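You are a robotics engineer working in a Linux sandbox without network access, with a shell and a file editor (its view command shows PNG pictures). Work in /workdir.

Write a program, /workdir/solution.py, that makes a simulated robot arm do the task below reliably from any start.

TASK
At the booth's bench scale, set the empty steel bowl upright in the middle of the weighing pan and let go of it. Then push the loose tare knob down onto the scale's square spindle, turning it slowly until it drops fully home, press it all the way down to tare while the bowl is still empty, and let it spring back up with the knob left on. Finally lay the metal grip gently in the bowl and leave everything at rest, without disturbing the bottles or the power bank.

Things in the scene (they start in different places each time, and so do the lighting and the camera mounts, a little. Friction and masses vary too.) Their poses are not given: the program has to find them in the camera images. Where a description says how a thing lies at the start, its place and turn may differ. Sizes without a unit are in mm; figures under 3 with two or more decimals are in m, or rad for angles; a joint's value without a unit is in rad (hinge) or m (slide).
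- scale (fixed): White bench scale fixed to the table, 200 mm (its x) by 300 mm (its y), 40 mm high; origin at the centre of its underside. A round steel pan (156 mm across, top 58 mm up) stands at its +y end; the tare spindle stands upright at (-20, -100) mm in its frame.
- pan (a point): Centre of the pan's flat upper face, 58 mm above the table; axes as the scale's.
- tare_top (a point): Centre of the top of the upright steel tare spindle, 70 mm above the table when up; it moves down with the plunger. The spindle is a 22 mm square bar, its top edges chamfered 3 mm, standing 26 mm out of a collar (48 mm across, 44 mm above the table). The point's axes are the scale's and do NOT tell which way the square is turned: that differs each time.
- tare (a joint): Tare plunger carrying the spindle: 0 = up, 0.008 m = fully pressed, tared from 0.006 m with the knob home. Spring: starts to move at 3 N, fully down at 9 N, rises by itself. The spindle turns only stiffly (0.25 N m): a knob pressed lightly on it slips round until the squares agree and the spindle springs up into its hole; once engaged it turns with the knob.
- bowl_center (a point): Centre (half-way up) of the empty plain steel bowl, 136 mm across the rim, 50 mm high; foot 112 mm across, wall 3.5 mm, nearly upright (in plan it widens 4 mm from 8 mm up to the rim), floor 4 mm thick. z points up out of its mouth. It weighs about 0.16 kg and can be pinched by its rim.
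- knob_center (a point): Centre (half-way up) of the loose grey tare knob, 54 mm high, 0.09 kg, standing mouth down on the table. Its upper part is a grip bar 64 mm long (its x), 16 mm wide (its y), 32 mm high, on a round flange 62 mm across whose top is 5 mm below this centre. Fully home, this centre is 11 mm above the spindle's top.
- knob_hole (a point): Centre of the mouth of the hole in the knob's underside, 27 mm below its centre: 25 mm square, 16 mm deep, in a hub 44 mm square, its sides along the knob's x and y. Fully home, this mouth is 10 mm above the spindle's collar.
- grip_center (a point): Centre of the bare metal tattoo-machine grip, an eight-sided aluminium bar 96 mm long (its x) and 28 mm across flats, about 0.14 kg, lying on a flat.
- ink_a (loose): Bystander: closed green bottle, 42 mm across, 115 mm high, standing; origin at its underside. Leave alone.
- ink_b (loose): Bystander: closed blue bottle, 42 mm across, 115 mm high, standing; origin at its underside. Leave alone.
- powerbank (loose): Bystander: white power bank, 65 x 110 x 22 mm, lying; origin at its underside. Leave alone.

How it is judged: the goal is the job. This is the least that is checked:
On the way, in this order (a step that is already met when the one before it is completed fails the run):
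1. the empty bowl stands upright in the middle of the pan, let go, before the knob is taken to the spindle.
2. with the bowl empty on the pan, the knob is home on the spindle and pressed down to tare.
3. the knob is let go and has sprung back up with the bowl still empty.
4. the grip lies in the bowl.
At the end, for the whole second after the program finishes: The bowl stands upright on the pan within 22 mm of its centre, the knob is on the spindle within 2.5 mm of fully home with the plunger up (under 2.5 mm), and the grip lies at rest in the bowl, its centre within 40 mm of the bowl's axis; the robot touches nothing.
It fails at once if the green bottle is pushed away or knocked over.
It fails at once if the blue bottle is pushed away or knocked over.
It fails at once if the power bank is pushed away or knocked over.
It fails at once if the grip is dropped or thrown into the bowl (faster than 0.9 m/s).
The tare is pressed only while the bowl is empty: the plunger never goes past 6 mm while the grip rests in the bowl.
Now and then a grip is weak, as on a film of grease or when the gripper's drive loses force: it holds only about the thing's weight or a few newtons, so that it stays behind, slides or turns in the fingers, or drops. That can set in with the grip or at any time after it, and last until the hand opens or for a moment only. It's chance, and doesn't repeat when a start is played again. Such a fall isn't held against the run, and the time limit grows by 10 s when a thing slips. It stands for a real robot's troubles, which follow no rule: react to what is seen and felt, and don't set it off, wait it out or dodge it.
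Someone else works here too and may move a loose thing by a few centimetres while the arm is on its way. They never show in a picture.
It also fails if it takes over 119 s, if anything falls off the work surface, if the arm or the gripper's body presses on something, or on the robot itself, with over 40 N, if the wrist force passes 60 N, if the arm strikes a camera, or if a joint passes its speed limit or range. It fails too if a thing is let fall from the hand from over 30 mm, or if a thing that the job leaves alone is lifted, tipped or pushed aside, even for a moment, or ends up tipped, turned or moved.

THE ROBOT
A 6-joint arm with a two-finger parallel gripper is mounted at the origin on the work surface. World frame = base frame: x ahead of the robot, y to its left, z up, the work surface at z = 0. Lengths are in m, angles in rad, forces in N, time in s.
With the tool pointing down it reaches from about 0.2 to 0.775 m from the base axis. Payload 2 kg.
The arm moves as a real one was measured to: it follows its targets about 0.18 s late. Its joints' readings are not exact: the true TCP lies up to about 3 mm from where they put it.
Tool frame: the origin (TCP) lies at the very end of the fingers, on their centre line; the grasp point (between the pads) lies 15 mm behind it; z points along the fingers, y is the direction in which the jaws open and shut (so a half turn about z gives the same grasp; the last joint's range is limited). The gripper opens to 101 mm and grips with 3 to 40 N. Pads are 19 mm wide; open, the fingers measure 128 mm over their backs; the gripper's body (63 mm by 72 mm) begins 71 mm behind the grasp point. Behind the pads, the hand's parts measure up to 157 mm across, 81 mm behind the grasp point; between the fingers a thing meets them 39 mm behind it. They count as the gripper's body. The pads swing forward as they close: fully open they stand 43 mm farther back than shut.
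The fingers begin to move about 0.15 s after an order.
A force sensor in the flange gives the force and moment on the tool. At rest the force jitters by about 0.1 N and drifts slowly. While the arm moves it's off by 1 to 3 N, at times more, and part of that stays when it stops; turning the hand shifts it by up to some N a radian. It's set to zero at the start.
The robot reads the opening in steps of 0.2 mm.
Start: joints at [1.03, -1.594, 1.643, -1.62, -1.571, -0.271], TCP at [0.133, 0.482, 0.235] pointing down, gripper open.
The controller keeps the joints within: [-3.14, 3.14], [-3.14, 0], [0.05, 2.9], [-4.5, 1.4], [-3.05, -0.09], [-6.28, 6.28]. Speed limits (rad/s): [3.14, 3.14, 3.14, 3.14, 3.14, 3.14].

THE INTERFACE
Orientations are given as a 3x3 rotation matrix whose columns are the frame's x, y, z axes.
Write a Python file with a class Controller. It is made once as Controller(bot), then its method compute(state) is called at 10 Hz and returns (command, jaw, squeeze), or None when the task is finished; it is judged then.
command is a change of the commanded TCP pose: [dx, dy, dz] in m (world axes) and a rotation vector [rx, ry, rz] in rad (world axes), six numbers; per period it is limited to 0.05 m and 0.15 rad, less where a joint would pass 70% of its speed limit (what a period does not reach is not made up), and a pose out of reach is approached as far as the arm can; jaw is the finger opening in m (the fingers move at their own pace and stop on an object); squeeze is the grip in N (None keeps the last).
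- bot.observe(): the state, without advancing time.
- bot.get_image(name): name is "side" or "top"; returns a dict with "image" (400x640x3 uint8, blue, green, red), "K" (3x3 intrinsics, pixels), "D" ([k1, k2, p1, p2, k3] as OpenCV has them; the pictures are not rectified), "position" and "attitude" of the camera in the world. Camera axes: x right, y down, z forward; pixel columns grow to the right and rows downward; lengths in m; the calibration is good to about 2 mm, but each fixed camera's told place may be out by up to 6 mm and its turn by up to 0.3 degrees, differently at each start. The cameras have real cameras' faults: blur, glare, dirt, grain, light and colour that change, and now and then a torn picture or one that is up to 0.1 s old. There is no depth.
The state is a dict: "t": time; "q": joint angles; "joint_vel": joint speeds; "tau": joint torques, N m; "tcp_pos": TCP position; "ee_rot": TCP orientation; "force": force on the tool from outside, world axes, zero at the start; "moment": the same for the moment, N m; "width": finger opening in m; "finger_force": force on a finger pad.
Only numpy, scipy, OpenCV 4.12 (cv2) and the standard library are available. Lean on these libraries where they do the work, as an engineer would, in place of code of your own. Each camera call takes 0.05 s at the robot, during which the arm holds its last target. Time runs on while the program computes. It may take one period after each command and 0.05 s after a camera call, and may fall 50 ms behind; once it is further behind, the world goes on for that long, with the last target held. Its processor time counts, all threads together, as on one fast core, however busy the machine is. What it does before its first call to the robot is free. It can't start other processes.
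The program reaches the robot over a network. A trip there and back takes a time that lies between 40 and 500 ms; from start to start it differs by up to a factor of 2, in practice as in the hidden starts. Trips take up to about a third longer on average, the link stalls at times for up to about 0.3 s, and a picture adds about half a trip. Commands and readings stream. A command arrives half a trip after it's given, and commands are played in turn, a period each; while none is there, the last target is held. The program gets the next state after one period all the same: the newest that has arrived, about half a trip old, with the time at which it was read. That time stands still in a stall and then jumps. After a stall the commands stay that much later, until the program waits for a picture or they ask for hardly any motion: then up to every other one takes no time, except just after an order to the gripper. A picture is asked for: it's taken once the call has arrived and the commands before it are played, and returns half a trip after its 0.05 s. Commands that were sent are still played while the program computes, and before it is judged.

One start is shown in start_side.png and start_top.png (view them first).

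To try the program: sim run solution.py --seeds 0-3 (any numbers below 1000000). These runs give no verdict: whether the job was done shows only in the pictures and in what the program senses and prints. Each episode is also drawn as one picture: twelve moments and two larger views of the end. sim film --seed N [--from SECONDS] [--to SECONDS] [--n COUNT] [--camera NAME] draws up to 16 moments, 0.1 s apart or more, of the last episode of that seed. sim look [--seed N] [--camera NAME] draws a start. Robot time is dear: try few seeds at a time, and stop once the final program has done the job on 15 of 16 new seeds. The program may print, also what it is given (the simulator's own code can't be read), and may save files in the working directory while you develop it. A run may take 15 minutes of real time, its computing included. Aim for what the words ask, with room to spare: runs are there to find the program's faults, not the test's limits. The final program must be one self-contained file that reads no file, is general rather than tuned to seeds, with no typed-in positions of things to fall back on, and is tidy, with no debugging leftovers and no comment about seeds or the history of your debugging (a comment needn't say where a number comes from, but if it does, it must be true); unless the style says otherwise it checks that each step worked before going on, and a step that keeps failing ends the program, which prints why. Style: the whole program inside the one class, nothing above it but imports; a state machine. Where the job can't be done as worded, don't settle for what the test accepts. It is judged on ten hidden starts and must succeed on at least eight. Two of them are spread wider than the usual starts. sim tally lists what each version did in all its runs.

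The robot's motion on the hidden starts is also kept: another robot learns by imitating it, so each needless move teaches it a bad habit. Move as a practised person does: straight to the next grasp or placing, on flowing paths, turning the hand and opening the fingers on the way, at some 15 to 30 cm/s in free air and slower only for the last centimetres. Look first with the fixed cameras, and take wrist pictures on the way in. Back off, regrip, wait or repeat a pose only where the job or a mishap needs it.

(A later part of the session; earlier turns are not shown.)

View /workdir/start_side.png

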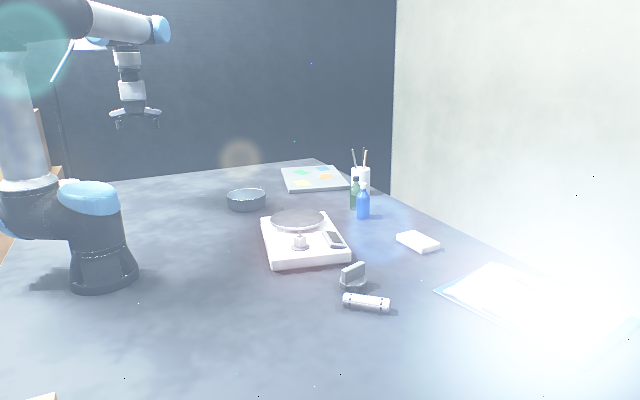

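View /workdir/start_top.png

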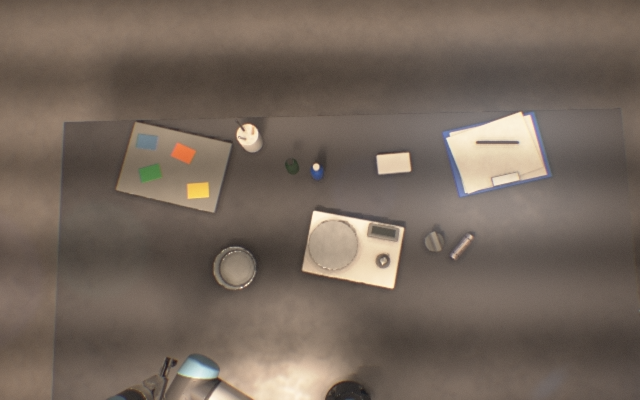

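View /workdir/pics/film_25_1.png

```bash
cd /workdir; python3 -c "import matplotlib; print(matplotlib.__version__)"; cat > e1.py <<'E'
import pickle,numpy as np,cv2,sys
np.set_printoptions(precision=3,suppress=True,linewidth=200)
log,pics,poses,shift=pickle.load(open(sys.argv[1],'rb'))
for i,(tag,st,p,y,j) in enumerate(log):
    if tag in ('closebowl','setbowl','openbowl','closeknob','touch','turn','press','rise') or i%5==0:
        if tag in ('setbowl','press','turn','touch','rise') and i%2: continue
        R=st['ee_rot']
        print(f"{tag:9s} {st['t']:6.2f} cz {p[2]*1e3:6.1f} e {np.round((st['tcp_pos']-p)*1e3,1)} w {st['width']*1e3:5.1f} ff {st['finger_force']:4.1f} F {np.round(st['force'],1)} M {st['moment']}")
for c,(x0,x1,y0,y1) in (('top',(150,530,130,400)),('side',(170,490,60,330))):
    T=[]
    for tag,cam,im,st,p,y in pics:
        if cam==c:
            a=cv2.resize(im['image'][y0:y1,x0:x1],None,fx=1.5,fy=1.5,interpolation=cv2.INTER_CUBIC); 
            if c=='side': a=(255*(a/255.)**.6).astype(np.uint8)
            cv2.putText(a,tag,(5,20),0,.6,(0,0,255),2); T.append(a)
    T+=[T[0]*0]*(16-len(T))
    cv2.imwrite(f'pics/e_{c}.png',np.vstack([np.hstack(T[i:i+4]) for i in range(0,16,4)]))
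E
python3 e1.py data/e000.pkl
```

View /workdir/pics/e_top.png

View /workdir/pics/e_side.png

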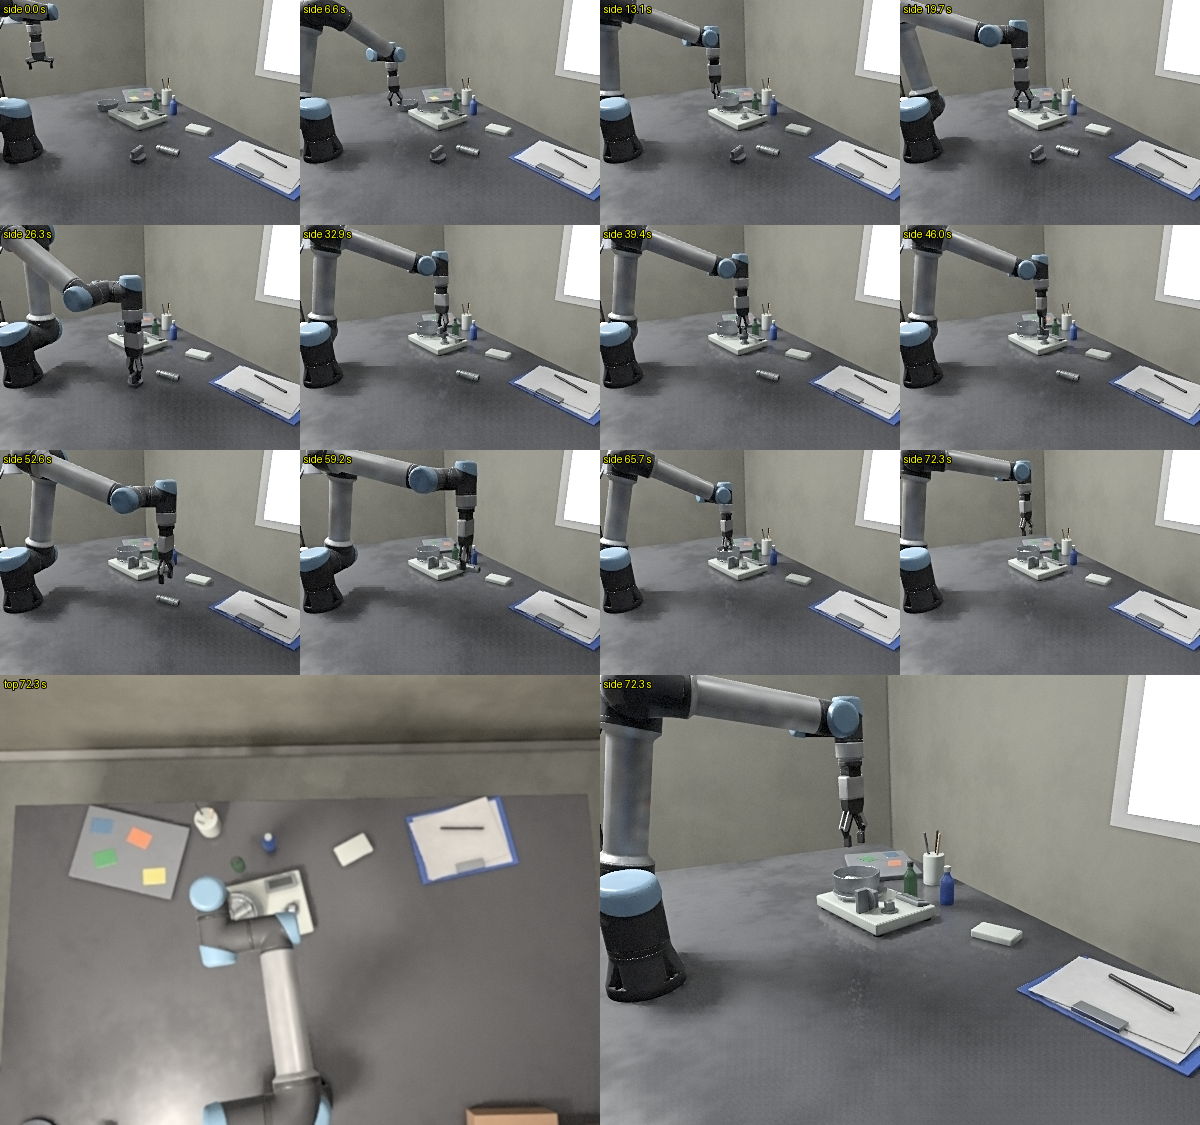

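```text
tobowl      0.00 cz  234.1 e [-1.8  0.4  0.9] w 100.7 ff  0.0 F [0. 0. 0.] M [0.013 0.009 0.005]
tobowl      1.62 cz  208.2 e [-54.   12.5  26.4] w  99.2 ff  0.0 F [-0.2  1.   0.2] M [ 0.04   0.032 -0.017]
tobowl      2.13 cz  162.7 e [-103.4   24.2   50.5] w  45.1 ff  0.0 F [-1.5  1.5 -0.1] M [0.012 0.034 0.012]
tobowl      2.62 cz  119.3 e [-107.9   25.5   52.7] w  45.1 ff  0.0 F [0.9 0.7 1.2] M [ 0.007  0.001 -0.001]
tobowl      3.11 cz  100.0 e [-56.6  13.5  27.7] w  45.1 ff  0.0 F [ 0.5 -0.2 -0.6] M [ 0.005 -0.047 -0.011]
tobowl      3.62 cz   98.5 e [-3.9  0.9  3.3] w  45.1 ff  0.0 F [ 0.9  0.4 -0.9] M [-0.011 -0.069 -0.001]
tobowl      5.12 cz   62.5 e [ 0.   0.  36.5] w  45.1 ff  0.0 F [0.  1.1 0.5] M [0.004 0.01  0.015]
tobowl      5.62 cz   26.5 e [ 0.1  0.1 46. ] w  45.1 ff  0.0 F [-0.5  0.7  0.2] M [-0.006  0.021  0.001]
closebowl   6.12 cz   25.0 e [-0.  -0.   7.3] w  45.1 ff  0.0 F [ 0.1  0.7 -0.2] M [ 0.012 -0.033 -0.006]
closebowl   6.22 cz   25.0 e [-0.  -0.   2.9] w  45.1 ff  0.0 F [-0.2  1.   0.2] M [ 0.008 -0.011  0.014]
closebowl   6.32 cz   25.0 e [-0.1 -0.   1.1] w  45.1 ff  0.0 F [-0.7  0.6 -0.4] M [ 0.003 -0.    -0.003]
closebowl   6.43 cz   25.0 e [-0.  -0.   0.3] w  45.1 ff  0.0 F [-0.2  1.1  0.3] M [ 0.001 -0.006  0.005]
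closebowl   6.50 cz   25.0 e [-0.  -0.   0.1] w  45.1 ff  0.0 F [-0.3  0.4  0.2] M [ 0.03  -0.015  0.013]
closebowl   6.62 cz   25.0 e [-0. -0.  0.] w  44.5 ff  0.0 F [-0.2  0.6  0.1] M [-0.    -0.026  0.007]
closebowl   6.72 cz   25.0 e [-0. -0.  0.] w  32.5 ff  0.0 F [-0.1  0.6 -0.1] M [ 0.004 -0.001  0.005]
closebowl   6.83 cz   25.0 e [ 0.1 -0.   0.1] w  18.8 ff  0.3 F [0.6 0.6 1.1] M [-0.079 -0.236 -0.005]
closebowl   6.92 cz   25.0 e [ 0.1 -0.   0.1] w   6.3 ff  3.9 F [-2.9  1.5  2.9] M [ 0.108  0.782 -0.087]
closebowl   7.03 cz   25.0 e [0.5 0.3 0.6] w   4.0 ff 21.2 F [0.3 1.  5. ] M [ 0.185 -0.583  0.04 ]
closebowl   7.12 cz   25.0 e [0.5 0.3 0.6] w   4.0 ff 21.2 F [0.8 0.9 5. ] M [ 0.187 -0.601  0.019]
closebowl   7.23 cz   25.0 e [0.5 0.3 0.6] w   4.0 ff 21.2 F [0.8 0.7 4.8] M [ 0.168 -0.593  0.013]
closebowl   7.32 cz   25.0 e [0.5 0.3 0.6] w   4.0 ff 21.2 F [0.8 0.7 5. ] M [ 0.184 -0.576  0.025]
closebowl   7.43 cz   25.0 e [0.5 0.3 0.6] w   4.0 ff 21.2 F [0.9 1.  5. ] M [ 0.175 -0.61   0.034]
carrybowl   8.62 cz   38.3 e [  0.5   0.3 -12.7] w   4.0 ff 21.2 F [0.6 0.8 4.9] M [ 0.182 -0.595  0.027]
carrybowl   9.08 cz  106.3 e [  0.4   0.  -73.9] w   2.8 ff 21.1 F [ 1.6 -0.4  1.3] M [-0.098 -0.627 -0.018]
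carrybowl   9.61 cz  110.0 e [  0.1   0.1 -14.5] w   2.6 ff 21.7 F [-0.2  0.7 -1.1] M [ 0.022  0.083 -0.012]
carrybowl  10.12 cz  110.0 e [-1.2  2.3 -0.2] w   2.6 ff 21.7 F [-0.3  0.3 -1.9] M [0.023 0.097 0.016]
carrybowl  10.60 cz  110.0 e [-28.4  64.4  -0.2] w   2.6 ff 21.7 F [ 0.4  0.5 -2.4] M [0.073 0.117 0.004]
carrybowl  11.12 cz  110.0 e [-45.1 103.1  -0.1] w   2.6 ff 21.7 F [ 0.3  0.7 -1.6] M [0.062 0.122 0.006]
carrybowl  11.61 cz  110.0 e [-21.6  49.7  -0.1] w   2.6 ff 21.7 F [-0.7  0.4 -2. ] M [-0.022  0.073 -0.008]
setbowl    13.14 cz  104.8 e [-0.1 -0.   5. ] w   2.6 ff 21.7 F [ 0.   0.5 -0.9] M [0.035 0.068 0.005]
setbowl    13.34 cz   95.2 e [-0.1 -0.  14.6] w   2.6 ff 21.7 F [ 0.   0.9 -1. ] M [0.046 0.079 0.015]
setbowl    13.54 cz   90.0 e [-0.1 -0.  19.2] w   2.6 ff 21.7 F [ 0.2  0.7 -0.9] M [0.034 0.082 0.012]
setbowl    13.74 cz   89.0 e [-0.1 -0.  14.8] w   2.6 ff 21.7 F [ 0.6  0.4 -1.1] M [0.032 0.091 0.017]
setbowl    13.89 cz   88.0 e [-0.1 -0.   9.3] w   2.6 ff 21.7 F [ 0.1  0.1 -2.1] M [0.024 0.091 0.012]
setbowl    14.14 cz   87.0 e [0.2 0.1 3.9] w   2.6 ff 24.3 F [-1.3  0.7  4.1] M [-0.017 -0.06  -0.014]
setbowl    14.32 cz   86.0 e [0.3 0.1 3.6] w   2.6 ff 27.5 F [-1.3  0.9  4.9] M [-0.01  -0.078  0.01 ]
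setbowl    14.52 cz   85.0 e [0.3 0.1 3.6] w   2.6 ff 29.9 F [-1.9  0.9  5.2] M [-0.029 -0.081 -0.001]
setbowl    14.74 cz   84.0 e [0.4 0.1 3.5] w   2.6 ff 32.8 F [-1.8  0.7  6.4] M [-0.037 -0.117 -0.009]
setbowl    14.95 cz   83.0 e [0.4 0.1 3.6] w   2.6 ff 35.4 F [-2.   1.   6.8] M [-0.037 -0.138  0.006]
setbowl    15.09 cz   82.0 e [0.5 0.1 3.9] w   2.6 ff 37.3 F [-2.   0.4  7.5] M [-0.039 -0.13  -0.013]
setbowl    15.35 cz   82.0 e [0.6 0.2 2.7] w   2.6 ff 40.0 F [-2.   0.5  8.1] M [-0.044 -0.156 -0.003]
setbowl    15.53 cz   82.0 e [0.6 0.2 1.8] w   2.8 ff 40.1 F [-2.3  0.4  8.2] M [-0.022 -0.149 -0.004]
setbowl    15.73 cz   82.0 e [0.7 0.2 1.2] w   3.0 ff 40.0 F [-3.6  0.3 13. ] M [-0.076  0.247 -0.005]
openbowl   15.84 cz   82.0 e [0.8 0.2 1.2] w   3.0 ff 39.9 F [-4.  -0.1 13.9] M [-0.086  0.307 -0.025]
openbowl   15.94 cz   82.0 e [0.8 0.2 1.2] w   3.0 ff 39.9 F [-4.1  0.  14.3] M [-0.097  0.349 -0.018]
openbowl   16.04 cz   82.0 e [0.8 0.2 1.2] w   3.0 ff 39.9 F [-4.4  0.1 14. ] M [-0.104  0.366 -0.013]
openbowl   16.13 cz   82.0 e [0.8 0.2 1.2] w   3.0 ff 39.9 F [-4.5  0.2 14.3] M [-0.104  0.365 -0.017]
openbowl   16.23 cz   82.0 e [0.8 0.2 1.2] w   3.0 ff 39.9 F [-4.4  0.  14.3] M [-0.092  0.375 -0.01 ]
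openbowl   16.34 cz   82.0 e [0.8 0.2 1.1] w   5.4 ff  4.5 F [ 0.6 -0.7  1.1] M [-0.024 -0.344  0.022]
openbowl   16.43 cz   82.0 e [0.  0.  0.1] w  16.5 ff  0.0 F [-0.1 -0.2  0.3] M [-0.006  0.005  0.015]
openbowl   16.50 cz   82.0 e [-0.  0.  0.] w  24.9 ff  0.0 F [-0.1 -0.2  0.2] M [ 0.    -0.001  0.003]
openbowl   16.65 cz   82.0 e [-0.  0.  0.] w  43.8 ff  0.0 F [ 0.  -0.1  0.4] M [-0.012 -0.021  0.002]
openbowl   16.73 cz   82.0 e [0. 0. 0.] w  45.1 ff  0.0 F [-0.1 -0.3  0.3] M [-0.009 -0.012  0.009]
openbowl   16.84 cz   85.8 e [ 0.   0.  -3.8] w  45.1 ff  0.0 F [-0.2 -0.2  0.1] M [ 0.011 -0.015 -0.008]
openbowl   16.93 cz   95.5 e [  0.    0.  -13.5] w  45.1 ff  0.0 F [-0.1 -0.1  0. ] M [-0.01   0.001 -0.012]
openbowl   17.05 cz  108.8 e [  0.    0.  -26.8] w  45.1 ff  0.0 F [-0.2 -0.2  0.3] M [-0.016 -0.02  -0.015]
openbowl   17.14 cz  123.2 e [  0.   -0.  -41.2] w  45.1 ff  0.0 F [-0.1 -0.3  0.1] M [-0.007 -0.008 -0.002]
openbowl   17.23 cz  136.5 e [ -0.   -0.  -54.5] w  45.1 ff  0.0 F [-0.4 -0.1 -0.1] M [ 0.005 -0.018  0.018]
openbowl   17.32 cz  146.2 e [ -0.1  -0.  -63.1] w  45.1 ff  0.0 F [-0.1 -0.2 -1. ] M [ 0.003 -0.006 -0.004]
openbowl   17.43 cz  150.0 e [ -0.1  -0.  -61.9] w  45.1 ff  0.0 F [ 0.   0.1 -0.8] M [0.005 0.004 0.002]
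toknob     17.64 cz  149.6 e [  1.1   5.3 -39.3] w  45.1 ff  0.0 F [-0.4  0.4 -0.8] M [ 0.001 -0.01  -0.01 ]
toknob     18.15 cz  145.4 e [10.3 54.7  3.7] w  45.1 ff  0.0 F [0.6 0.5 0. ] M [ 0.039 -0.017  0.003]
toknob     18.63 cz  138.0 e [ 19.9 105.5   8.5] w  45.1 ff  0.0 F [0.6 0.7 0.1] M [ 0.028  0.002 -0.012]
toknob     19.11 cz  129.1 e [ 25.9 136.   11.1] w  45.1 ff  0.0 F [-0.5  0.1 -0.8] M [ 0.003 -0.009 -0.005]
toknob     19.62 cz  120.4 e [ 26.2 137.   11.1] w  45.1 ff  0.0 F [-1.6  0.1  0.4] M [-0.001 -0.011  0.012]
toknob     20.13 cz  113.5 e [ 21.  109.1   8.8] w  45.1 ff  0.0 F [-2.1  0.7  0.5] M [-0.011  0.009  0.029]
toknob     20.64 cz  110.1 e [11.2 57.9  4.7] w  45.1 ff  0.0 F [-2.5 -0.1  0.3] M [-0.038 -0.008  0.003]
toknob     21.14 cz  110.0 e [1.3 6.9 0.6] w  45.1 ff  0.0 F [-2.  -0.5 -1. ] M [-0.056  0.023  0.012]
toknob     22.64 cz   82.6 e [ 0.  -0.  27.3] w  45.1 ff  0.0 F [-2.1  0.1  0.6] M [-0.002 -0.017  0.023]
toknob     23.14 cz   38.2 e [ 0.1 -0.1 51.9] w  45.1 ff  0.0 F [-1.8 -0.3  0.3] M [-0.01  -0.018  0.009]
toknob     23.63 cz   27.0 e [ 0.1 -0.1 19.6] w  45.1 ff  0.0 F [-2.4 -0.7  0.1] M [-0.013 -0.003  0.015]
closeknob  23.84 cz   27.0 e [-0.   0.   6.2] w  45.1 ff  0.0 F [-1.5 -1.1  0.3] M [-0.023 -0.017 -0.008]
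closeknob  23.96 cz   27.0 e [-0.   0.   2.3] w  45.1 ff  0.0 F [-1.5  0.  -0.4] M [-0.017 -0.008  0.007]
closeknob  24.04 cz   27.0 e [-0.   0.   0.9] w  45.1 ff  0.0 F [-1.9  0.1 -0.1] M [-0.011 -0.012  0.001]
closeknob  24.16 cz   27.0 e [-0.   0.   0.3] w  45.1 ff  0.0 F [-2.4 -0.4  0.2] M [-0.021 -0.03   0.003]
closeknob  24.26 cz   27.0 e [-0.   0.   0.1] w  45.1 ff  0.0 F [-2.2 -0.2  0.2] M [-0.011 -0.011 -0.012]
closeknob  24.35 cz   27.0 e [-0. -0.  0.] w  43.0 ff  0.0 F [-2.3 -0.4  0.6] M [-0.035 -0.01   0.011]
closeknob  24.46 cz   27.0 e [ 0.  -0.1  0.1] w  29.4 ff  0.1 F [-2.3 -0.4  0.4] M [-0.073 -0.044  0.012]
closeknob  24.56 cz   27.0 e [ 0.  -0.1  0. ] w  16.7 ff  0.0 F [-2.2 -0.2  0.2] M [-0.004 -0.013  0.017]
closeknob  24.63 cz   27.0 e [ 0.1 -0.1  0.2] w  15.3 ff 23.1 F [-2.   0.2  2.9] M [0.038 0.008 0.004]
closeknob  24.76 cz   27.0 e [ 0.1 -0.1  0.2] w  15.3 ff 23.1 F [-2.2  0.   2.8] M [0.054 0.036 0.004]
closeknob  24.84 cz   27.0 e [ 0.1 -0.1  0.2] w  15.3 ff 23.1 F [-2.2 -0.1  3.1] M [ 0.063  0.019 -0.001]
closeknob  24.95 cz   27.0 e [ 0.1 -0.1  0.2] w  15.3 ff 23.1 F [-2.2  0.   2.9] M [0.023 0.036 0.003]
closeknob  25.05 cz   27.0 e [ 0.1 -0.1  0.2] w  15.3 ff 23.1 F [-2.2 -0.   2.7] M [0.036 0.031 0.002]
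closeknob  25.15 cz   27.0 e [ 0.1 -0.1  0.2] w  15.3 ff 23.1 F [-2.2 -0.1  2.9] M [0.036 0.023 0.018]
carryknob  26.69 cz   87.2 e [ -0.1   0.1 -59.6] w  15.3 ff 22.5 F [-2.4 -0.3 -0.7] M [0.004 0.006 0.004]
carryknob  27.17 cz  115.0 e [  0.2  -0.2 -49.5] w  15.3 ff 22.6 F [-2.2 -0.6 -1.3] M [-0.032  0.014  0.007]
carryknob  27.68 cz  115.0 e [ 0.1 -0.1 -1.8] w  15.3 ff 22.6 F [-2.  -0.7 -0.3] M [-0.026 -0.011 -0.01 ]
carryknob  28.17 cz  115.0 e [-12.9 -23.2  -0.1] w  15.3 ff 22.6 F [-1.7  0.1 -0.9] M [0.002 0.002 0.006]
carryknob  28.65 cz  115.0 e [-47.3 -85.6  -0.1] w  15.3 ff 22.6 F [-2.7 -1.4 -0.5] M [-0.021  0.013  0.008]
carryknob  29.18 cz  115.0 e [ -61.5 -112.    -0.1] w  15.3 ff 22.6 F [-3.2 -0.4 -0.4] M [-0.04   0.019 -0.005]
carryknob  29.69 cz  115.0 e [-54.1 -98.9   0. ] w  15.3 ff 22.6 F [-2.2 -0.4 -1.7] M [-0.003 -0.004  0.01 ]
carryknob  30.19 cz  115.0 e [-25.9 -47.4   0. ] w  15.3 ff 22.6 F [-2.6  0.1 -1.6] M [ 0.04  -0.015  0.01 ]
carryknob  30.67 cz  105.0 e [-1.9 -3.4  9.9] w  15.3 ff 22.6 F [-2.1  0.4 -0.7] M [ 0.043 -0.026  0.003]
carryknob  31.18 cz  105.0 e [-0.1  0.   0.3] w  15.3 ff 22.5 F [-2.1 -0.2 -0.7] M [-0.001  0.005 -0.005]
touch      31.38 cz  104.5 e [-0.1  0.   0.5] w  15.3 ff 22.5 F [-2.  -0.9 -0.6] M [ 0.003 -0.029 -0.001]
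touch      32.57 cz  103.5 e [-0.1  0.   1.4] w  15.3 ff 22.6 F [-2.2 -0.6 -0.5] M [-0.003 -0.003 -0.005]
touch      32.78 cz  102.5 e [-0.1  0.   2.4] w  15.3 ff 22.6 F [-2.5 -0.5 -0.6] M [-0.013 -0.009  0.012]
touch      32.97 cz  101.5 e [-0.1  0.   2.7] w  15.3 ff 22.6 F [-2.4 -0.6 -0.1] M [-0.    -0.004  0.011]
touch      33.17 cz  100.5 e [-0.1  0.   2.8] w  15.3 ff 22.6 F [-2.4 -0.6 -0.3] M [-0.007 -0.019 -0.007]
touch      33.38 cz   99.5 e [-0.1  0.   2.9] w  15.3 ff 22.6 F [-2.6 -0.8 -0.5] M [-0.023  0.008  0.003]
touch      33.58 cz   98.5 e [-0.1  0.   2.9] w  15.3 ff 22.6 F [-2.6 -0.6 -0.3] M [-0.013 -0.018 -0.016]
touch      33.77 cz   97.5 e [-0.1  0.   2.9] w  15.3 ff 22.6 F [-2.  -0.4 -0.6] M [ 0.001 -0.001  0.012]
touch      33.98 cz   96.5 e [-0.1  0.   2.9] w  15.3 ff 22.6 F [-2.1 -0.9 -0.9] M [-0.001 -0.01   0.002]
touch      34.16 cz   95.5 e [-0.1  0.   3. ] w  15.3 ff 22.6 F [-2.1 -0.6 -0.7] M [-0.008 -0.005  0.   ]
touch      34.38 cz   94.5 e [-0.1  0.   2.9] w  15.3 ff 22.6 F [-2.3 -1.  -0.3] M [ 0.01  -0.005  0.001]
touch      34.56 cz   93.5 e [ 0.  -0.   3.2] w  15.3 ff 22.9 F [-2.9 -0.5  2.7] M [ 0.019  0.198 -0.02 ]
touch      34.78 cz   93.0 e [0.1 0.  2.6] w  15.3 ff 23.0 F [-3.2 -0.5  3. ] M [ 0.025  0.294 -0.025]
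touch      34.98 cz   93.0 e [0.1 0.  1.7] w  15.3 ff 23.1 F [-3.1 -0.3  3.9] M [ 0.028  0.36  -0.008]
touch      35.17 cz   93.0 e [0.1 0.  0.8] w  15.3 ff 23.2 F [-3.4  0.1  5. ] M [0.022 0.391 0.002]
touch      35.37 cz   93.0 e [ 0.1 -0.   0.4] w  15.3 ff 23.3 F [-3.5  0.1  5.3] M [ 0.059  0.453 -0.01 ]
turn       35.56 cz   93.0 e [ 0.1 -0.   0.3] w  15.3 ff 23.3 F [-3.6 -0.2  5.3] M [ 0.034  0.446 -0.017]
turn       36.76 cz   93.0 e [ 0.1 -0.   0.3] w  15.3 ff 23.3 F [-3.8 -0.2  5.1] M [ 0.044  0.439 -0.019]
turn       36.99 cz   93.0 e [ 0.2 -0.   0.3] w  15.3 ff 23.3 F [-3.2 -0.4  5.2] M [-0.075  0.247 -0.014]
turn       37.17 cz   93.0 e [ 0.2 -0.1  0.4] w  15.3 ff 23.2 F [-2.1 -0.3  4.5] M [-0.181  0.18  -0.022]
turn       37.39 cz   93.0 e [ 0.2 -0.1  0.4] w  15.3 ff 23.2 F [-1.9  0.6  4.3] M [-0.183  0.145 -0.004]
turn       37.58 cz   93.0 e [ 0.2 -0.1  0.4] w  15.3 ff 23.2 F [-2.1 -0.2  4.9] M [-0.184  0.159 -0.003]
turn       37.79 cz   93.0 e [ 0.2 -0.1  0.4] w  15.3 ff 23.2 F [-1.5 -0.5  4.4] M [-0.182  0.14  -0.016]
turn       37.97 cz   93.0 e [ 0.2 -0.1  0.4] w  15.3 ff 23.2 F [-1.5 -0.3  4.5] M [-0.184  0.145 -0.015]
turn       38.17 cz   93.0 e [ 0.2 -0.1  0.4] w  15.3 ff 23.2 F [-1.3 -0.3  5.2] M [-0.182  0.143 -0.018]
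turn       38.39 cz   93.0 e [ 0.2 -0.1  0.4] w  15.3 ff 23.3 F [-0.4 -1.3  4.9] M [-0.195  0.135 -0.028]
turn       38.58 cz   93.0 e [ 0.2 -0.1  0.4] w  15.3 ff 23.3 F [-0.8  0.   4.1] M [-0.169  0.162 -0.01 ]
turn       38.79 cz   93.0 e [ 0.2 -0.1  0.4] w  15.3 ff 23.3 F [-0.5 -0.3  5.4] M [-0.163  0.142 -0.013]
turn       38.98 cz   93.0 e [ 0.2 -0.1  0.4] w  15.3 ff 23.3 F [-0.1 -0.   4.8] M [-0.162  0.135 -0.034]
turn       39.18 cz   93.0 e [ 0.2 -0.1  0.4] w  15.3 ff 23.3 F [-0.1  0.7  5.4] M [-0.152  0.149 -0.03 ]
turn       39.38 cz   93.0 e [ 0.2 -0.1  0.4] w  15.3 ff 23.3 F [0.  0.9 4.5] M [-0.165  0.149 -0.019]
turn       39.56 cz   93.0 e [ 0.2 -0.1  0.4] w  15.3 ff 23.3 F [-0.1  0.2  5.2] M [-0.168  0.148 -0.02 ]
turn       39.77 cz   93.0 e [ 0.2 -0.1  0.4] w  15.3 ff 23.3 F [0.2 1.1 5.1] M [-0.179  0.176 -0.017]
turn       39.99 cz   93.0 e [ 0.2 -0.1  0.4] w  15.3 ff 23.3 F [0.2 0.7 4.7] M [-0.179  0.165 -0.031]
turn       40.19 cz   93.0 e [ 0.2 -0.1  0.4] w  15.3 ff 23.3 F [0.5 1.3 5. ] M [-0.175  0.158 -0.021]
turn       40.37 cz   93.0 e [ 0.2 -0.1  0.4] w  15.3 ff 23.3 F [0.3 1.3 4.6] M [-0.194  0.169 -0.035]
turn       40.58 cz   93.0 e [ 0.2 -0.1  0.4] w  15.3 ff 23.3 F [1.5 1.4 4.3] M [-0.185  0.148 -0.043]
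turn       40.76 cz   93.0 e [ 0.2 -0.1  0.4] w  15.3 ff 23.3 F [1.  2.2 4.5] M [-0.174  0.139 -0.039]
turn       40.98 cz   93.0 e [ 0.2 -0.1  0.4] w  15.3 ff 23.3 F [1.2 1.8 5.3] M [-0.182  0.132 -0.062]
turn       41.18 cz   93.0 e [ 0.2 -0.1  0.4] w  15.3 ff 23.3 F [1.5 2.2 4.8] M [-0.173  0.145 -0.054]
turn       41.38 cz   93.0 e [ 0.2 -0.1  0.4] w  15.3 ff 23.3 F [0.2 2.3 5.6] M [-0.179  0.139 -0.064]
turn       41.59 cz   93.0 e [ 0.2 -0.1  0.4] w  15.3 ff 23.3 F [0.7 2.8 4.7] M [-0.186  0.135 -0.057]
turn       41.77 cz   93.0 e [ 0.2 -0.1  0.4] w  15.3 ff 23.3 F [0.6 2.5 5.1] M [-0.185  0.148 -0.05 ]
press      42.99 cz   92.2 e [ 0.2 -0.1  1.2] w  15.3 ff 23.3 F [0.3 2.6 5.1] M [-0.17   0.143 -0.049]
press      43.20 cz   91.4 e [ 0.2 -0.1  2. ] w  15.3 ff 23.3 F [0.8 2.7 5. ] M [-0.188  0.137 -0.053]
press      43.40 cz   90.6 e [ 0.3 -0.1  2.6] w  15.3 ff 23.3 F [0.3 2.6 5.2] M [-0.192  0.165 -0.059]
press      43.61 cz   89.8 e [ 0.3 -0.1  2.7] w  15.3 ff 23.4 F [0.7 2.8 5.5] M [-0.192  0.204 -0.071]
press      43.81 cz   89.0 e [ 0.3 -0.1  2.8] w  15.3 ff 23.5 F [1.  2.5 5.8] M [-0.178  0.296 -0.07 ]
press      44.02 cz   88.2 e [ 0.3 -0.1  2.8] w  15.3 ff 23.6 F [0.3 2.6 6.9] M [-0.156  0.374 -0.089]
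press      44.18 cz   87.4 e [ 0.3 -0.1  3. ] w  15.3 ff 23.6 F [0.  2.8 7.4] M [-0.134  0.426 -0.061]
press      44.41 cz   86.6 e [ 0.3 -0.1  2.9] w  15.3 ff 23.7 F [-0.2  2.7  7.4] M [-0.143  0.492 -0.075]
press      44.60 cz   86.2 e [ 0.4 -0.1  2.9] w  15.3 ff 24.7 F [-2.2  3.5 13.8] M [-0.041  1.263 -0.093]
press      44.82 cz   86.2 e [ 0.7 -0.1  2.6] w  15.3 ff 25.8 F [-4.3  3.4 21.4] M [ 0.038  1.932 -0.104]
press      44.96 cz   86.2 e [ 1.  -0.1  2.4] w  15.3 ff 26.4 F [-4.5  3.9 26. ] M [ 0.037  2.003 -0.11 ]
press      45.21 cz   86.2 e [ 1.1 -0.2  2.3] w  15.3 ff 26.9 F [-6.3  3.9 29.9] M [ 0.085  2.55  -0.134]
press      45.42 cz   86.2 e [ 1.1 -0.2  2.3] w  15.3 ff 26.9 F [-6.1  3.9 30. ] M [ 0.071  2.579 -0.115]
rise       45.62 cz   87.2 e [ 1.1 -0.2  1.3] w  15.3 ff 26.9 F [-6.4  4.  29.9] M [ 0.072  2.59  -0.137]
rise       46.86 cz   89.2 e [ 1.1 -0.2 -0.7] w  15.3 ff 26.9 F [-6.5  3.9 29.9] M [ 0.074  2.573 -0.132]
rise       47.04 cz   91.2 e [ 1.1 -0.2 -2.6] w  15.3 ff 26.8 F [-6.1  3.8 28.1] M [ 0.066  2.371 -0.137]
rise       47.25 cz   93.2 e [ 0.7 -0.1 -4.2] w  15.3 ff 24.4 F [-0.5  3.2 11.7] M [-0.11   0.517 -0.056]
rise       47.44 cz   95.2 e [ 0.6 -0.1 -5. ] w  15.3 ff 23.6 F [1.6 2.3 6.8] M [-0.146 -0.284 -0.019]
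rise       47.65 cz   95.2 e [ 0.5 -0.1 -3. ] w  15.3 ff 23.4 F [2.7 2.3 5.3] M [-0.196 -0.437 -0.034]
rise       47.85 cz   95.2 e [ 0.5 -0.1 -1.1] w  15.3 ff 23.2 F [2.8 2.7 4.2] M [-0.172 -0.434 -0.044]
rise       48.04 cz   95.2 e [ 0.4 -0.1  0.1] w  15.3 ff 23.1 F [3.1 3.3 3.3] M [-0.133 -0.375 -0.024]
openknob   48.26 cz   95.2 e [ 0.3 -0.1  0.3] w  15.3 ff 23.1 F [2.7 2.9 3.4] M [-0.138 -0.352 -0.041]
openknob   48.75 cz   95.2 e [-0.   0.1  0. ] w  32.0 ff  0.0 F [1.8 3.4 0.8] M [ 0.003  0.015 -0.053]
openknob   49.25 cz  109.4 e [ -0.   -0.  -14.2] w  55.0 ff  0.0 F [1.8 3.1 0.8] M [ 0.024 -0.015 -0.049]
togrip     49.75 cz  149.6 e [  0.1   1.9 -46.8] w  55.0 ff  0.0 F [ 1.8  1.8 -0.2] M [ 0.006 -0.008 -0.042]
togrip     50.24 cz  139.0 e [ 7.5 57.4  8.6] w  55.0 ff  0.0 F [2.1 3.3 0.1] M [ 0.056 -0.032 -0.063]
togrip     50.76 cz  120.0 e [ 14.6 113.7  21.4] w  55.0 ff  0.0 F [ 1.8  2.6 -0.4] M [ 0.03  -0.032 -0.048]
togrip     51.26 cz  101.0 e [ 16.  121.9  23. ] w  55.0 ff  0.0 F [ 1.3  4.1 -1.3] M [ 0.013 -0.009 -0.042]
togrip     51.75 cz   90.4 e [10.1 76.2 14.4] w  55.0 ff  0.0 F [1.8 3.3 1. ] M [ 0.002 -0.003 -0.038]
togrip     52.23 cz   90.0 e [ 1.4 10.8  2. ] w  55.0 ff  0.0 F [1.5 1.7 0.3] M [-0.028 -0.019 -0.046]
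togrip     53.77 cz   62.3 e [ 0.  -0.  27.6] w  55.0 ff  0.0 F [1.4 2.8 0.8] M [ 0.007  0.003 -0.04 ]
togrip     54.27 cz   17.4 e [ 0.1 -0.1 54. ] w  55.0 ff  0.0 F [1.3 2.9 0.5] M [ 0.007 -0.023 -0.033]
togrip     54.78 cz    6.0 e [ 0.1 -0.1 20. ] w  55.0 ff  0.0 F [1.8 1.9 0.6] M [ 0.019 -0.02  -0.007]
closegrip  55.28 cz    6.0 e [-0.   0.   0.3] w  55.0 ff  0.0 F [1.3 2.8 0.5] M [ 0.02  -0.009 -0.024]
closegrip  55.78 cz    6.0 e [ 0.2 -0.1  0.3] w  27.1 ff 23.3 F [1.7 2.9 3.7] M [ 0.068 -0.074 -0.037]
closegrip  56.28 cz    6.0 e [ 0.2 -0.2  0.3] w  27.1 ff 23.3 F [1.8 3.  3.7] M [ 0.063 -0.076 -0.036]
carrygrip  57.83 cz   68.2 e [  0.2  -0.1 -61.9] w  27.1 ff 23.1 F [1.8 2.9 1.6] M [-0.071 -0.158 -0.047]
carrygrip  58.31 cz  146.6 e [   0.1   -0.1 -100. ] w  27.1 ff 22.9 F [ 1.1  3.  -2.4] M [ 0.012 -0.02  -0.022]
carrygrip  58.82 cz  150.0 e [  0.3  -0.2 -16.5] w  27.1 ff 22.9 F [ 2.   2.7 -1.4] M [-0.006 -0.018 -0.027]
carrygrip  59.33 cz  150.0 e [-0.1 -1.4 -0.2] w  27.1 ff 22.9 F [ 1.1  2.  -1.1] M [ 0.012 -0.014 -0.037]
carrygrip  59.83 cz  150.0 e [ -2.1 -44.1  -0.1] w  27.1 ff 22.9 F [ 1.4  1.9 -1.7] M [-0.038 -0.017 -0.02 ]
carrygrip  60.31 cz  150.0 e [  -4.7 -101.9   -0.1] w  27.1 ff 22.9 F [ 2.1  0.9 -1.8] M [-0.041 -0.02  -0.047]
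carrygrip  60.83 cz  150.0 e [  -5.7 -128.5   -0.1] w  27.1 ff 22.9 F [1.5 2.5 0.2] M [ 0.006 -0.018 -0.04 ]
carrygrip  61.33 cz  150.0 e [  -5.7 -133.5   -0.1] w  27.1 ff 22.9 F [ 2.   0.9 -1.1] M [ 0.026 -0.005 -0.022]
carrygrip  61.83 cz  150.0 e [  -4.7 -110.1   -0.1] w  27.1 ff 22.9 F [ 2.3  1.6 -0.8] M [ 0.043 -0.013 -0.04 ]
carrygrip  62.32 cz  150.0 e [ -2.6 -61.1  -0.1] w  27.1 ff 22.9 F [ 0.9  2.3 -0.8] M [ 0.049  0.002 -0.033]
carrygrip  62.83 cz  150.0 e [-0.4 -7.1 -0.1] w  27.1 ff 22.9 F [ 1.6  2.2 -1.8] M [ 0.077 -0.012 -0.023]
setgrip    64.31 cz  128.1 e [-0.1 -0.  21.7] w  27.1 ff 22.9 F [ 1.8  1.7 -1.2] M [ 0.015 -0.005 -0.025]
setgrip    64.81 cz   89.9 e [ 0.   0.  43.2] w  27.1 ff 22.9 F [1.9 2.6 0.3] M [ 0.025 -0.007 -0.038]
setgrip    65.31 cz   74.5 e [-0.  -0.  21.1] w  27.1 ff 22.9 F [ 1.9  3.2 -0.7] M [ 0.009 -0.021 -0.042]
setgrip    65.81 cz   72.0 e [-0.1 -0.   3.2] w  27.1 ff 22.9 F [ 0.7  2.6 -0.4] M [ 0.038 -0.003 -0.023]
setgrip    66.30 cz   69.5 e [-0.1 -0.   2.9] w  27.1 ff 22.9 F [ 1.6  2.1 -0.5] M [ 0.036 -0.004 -0.045]
setgrip    66.79 cz   67.0 e [-0.1  0.1  3. ] w  27.1 ff 23.0 F [ 0.7  3.2 -0. ] M [ 0.146  0.104 -0.037]
setgrip    67.31 cz   67.0 e [0.3 0.2 1.1] w  27.1 ff 24.0 F [-2.6  2.3 12. ] M [ 0.079  1.127 -0.082]
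opengrip   67.82 cz   67.0 e [0.4 0.2 1.1] w  27.1 ff 24.3 F [-3.2  2.  14.4] M [ 0.046  1.401 -0.082]
opengrip   68.31 cz   67.0 e [-0.  0. -0.] w  45.1 ff  0.0 F [1.3 2.5 0.5] M [ 0.018 -0.017 -0.036]
opengrip   68.81 cz  114.1 e [ -0.   -0.  -47.1] w  45.1 ff  0.0 F [1.6 2.3 0.4] M [ 0.013 -0.009 -0.038]
opengrip   69.30 cz  180.0 e [  0.1   0.  -81.4] w  45.1 ff  0.0 F [ 1.7  2.  -1.3] M [ 0.006 -0.03  -0.022]
opengrip   69.81 cz  180.0 e [ 0.3  0.1 -6.2] w  45.1 ff  0.0 F [ 0.9  2.4 -0.2] M [ 0.    -0.011 -0.028]
Traceback (most recent call last):
  File "<string>", line 1, in <module>
    import matplotlib; print(matplotlib.__version__)
    ^^^^^^^^^^^^^^^^^
ModuleNotFoundError: No module named 'matplotlib'
```

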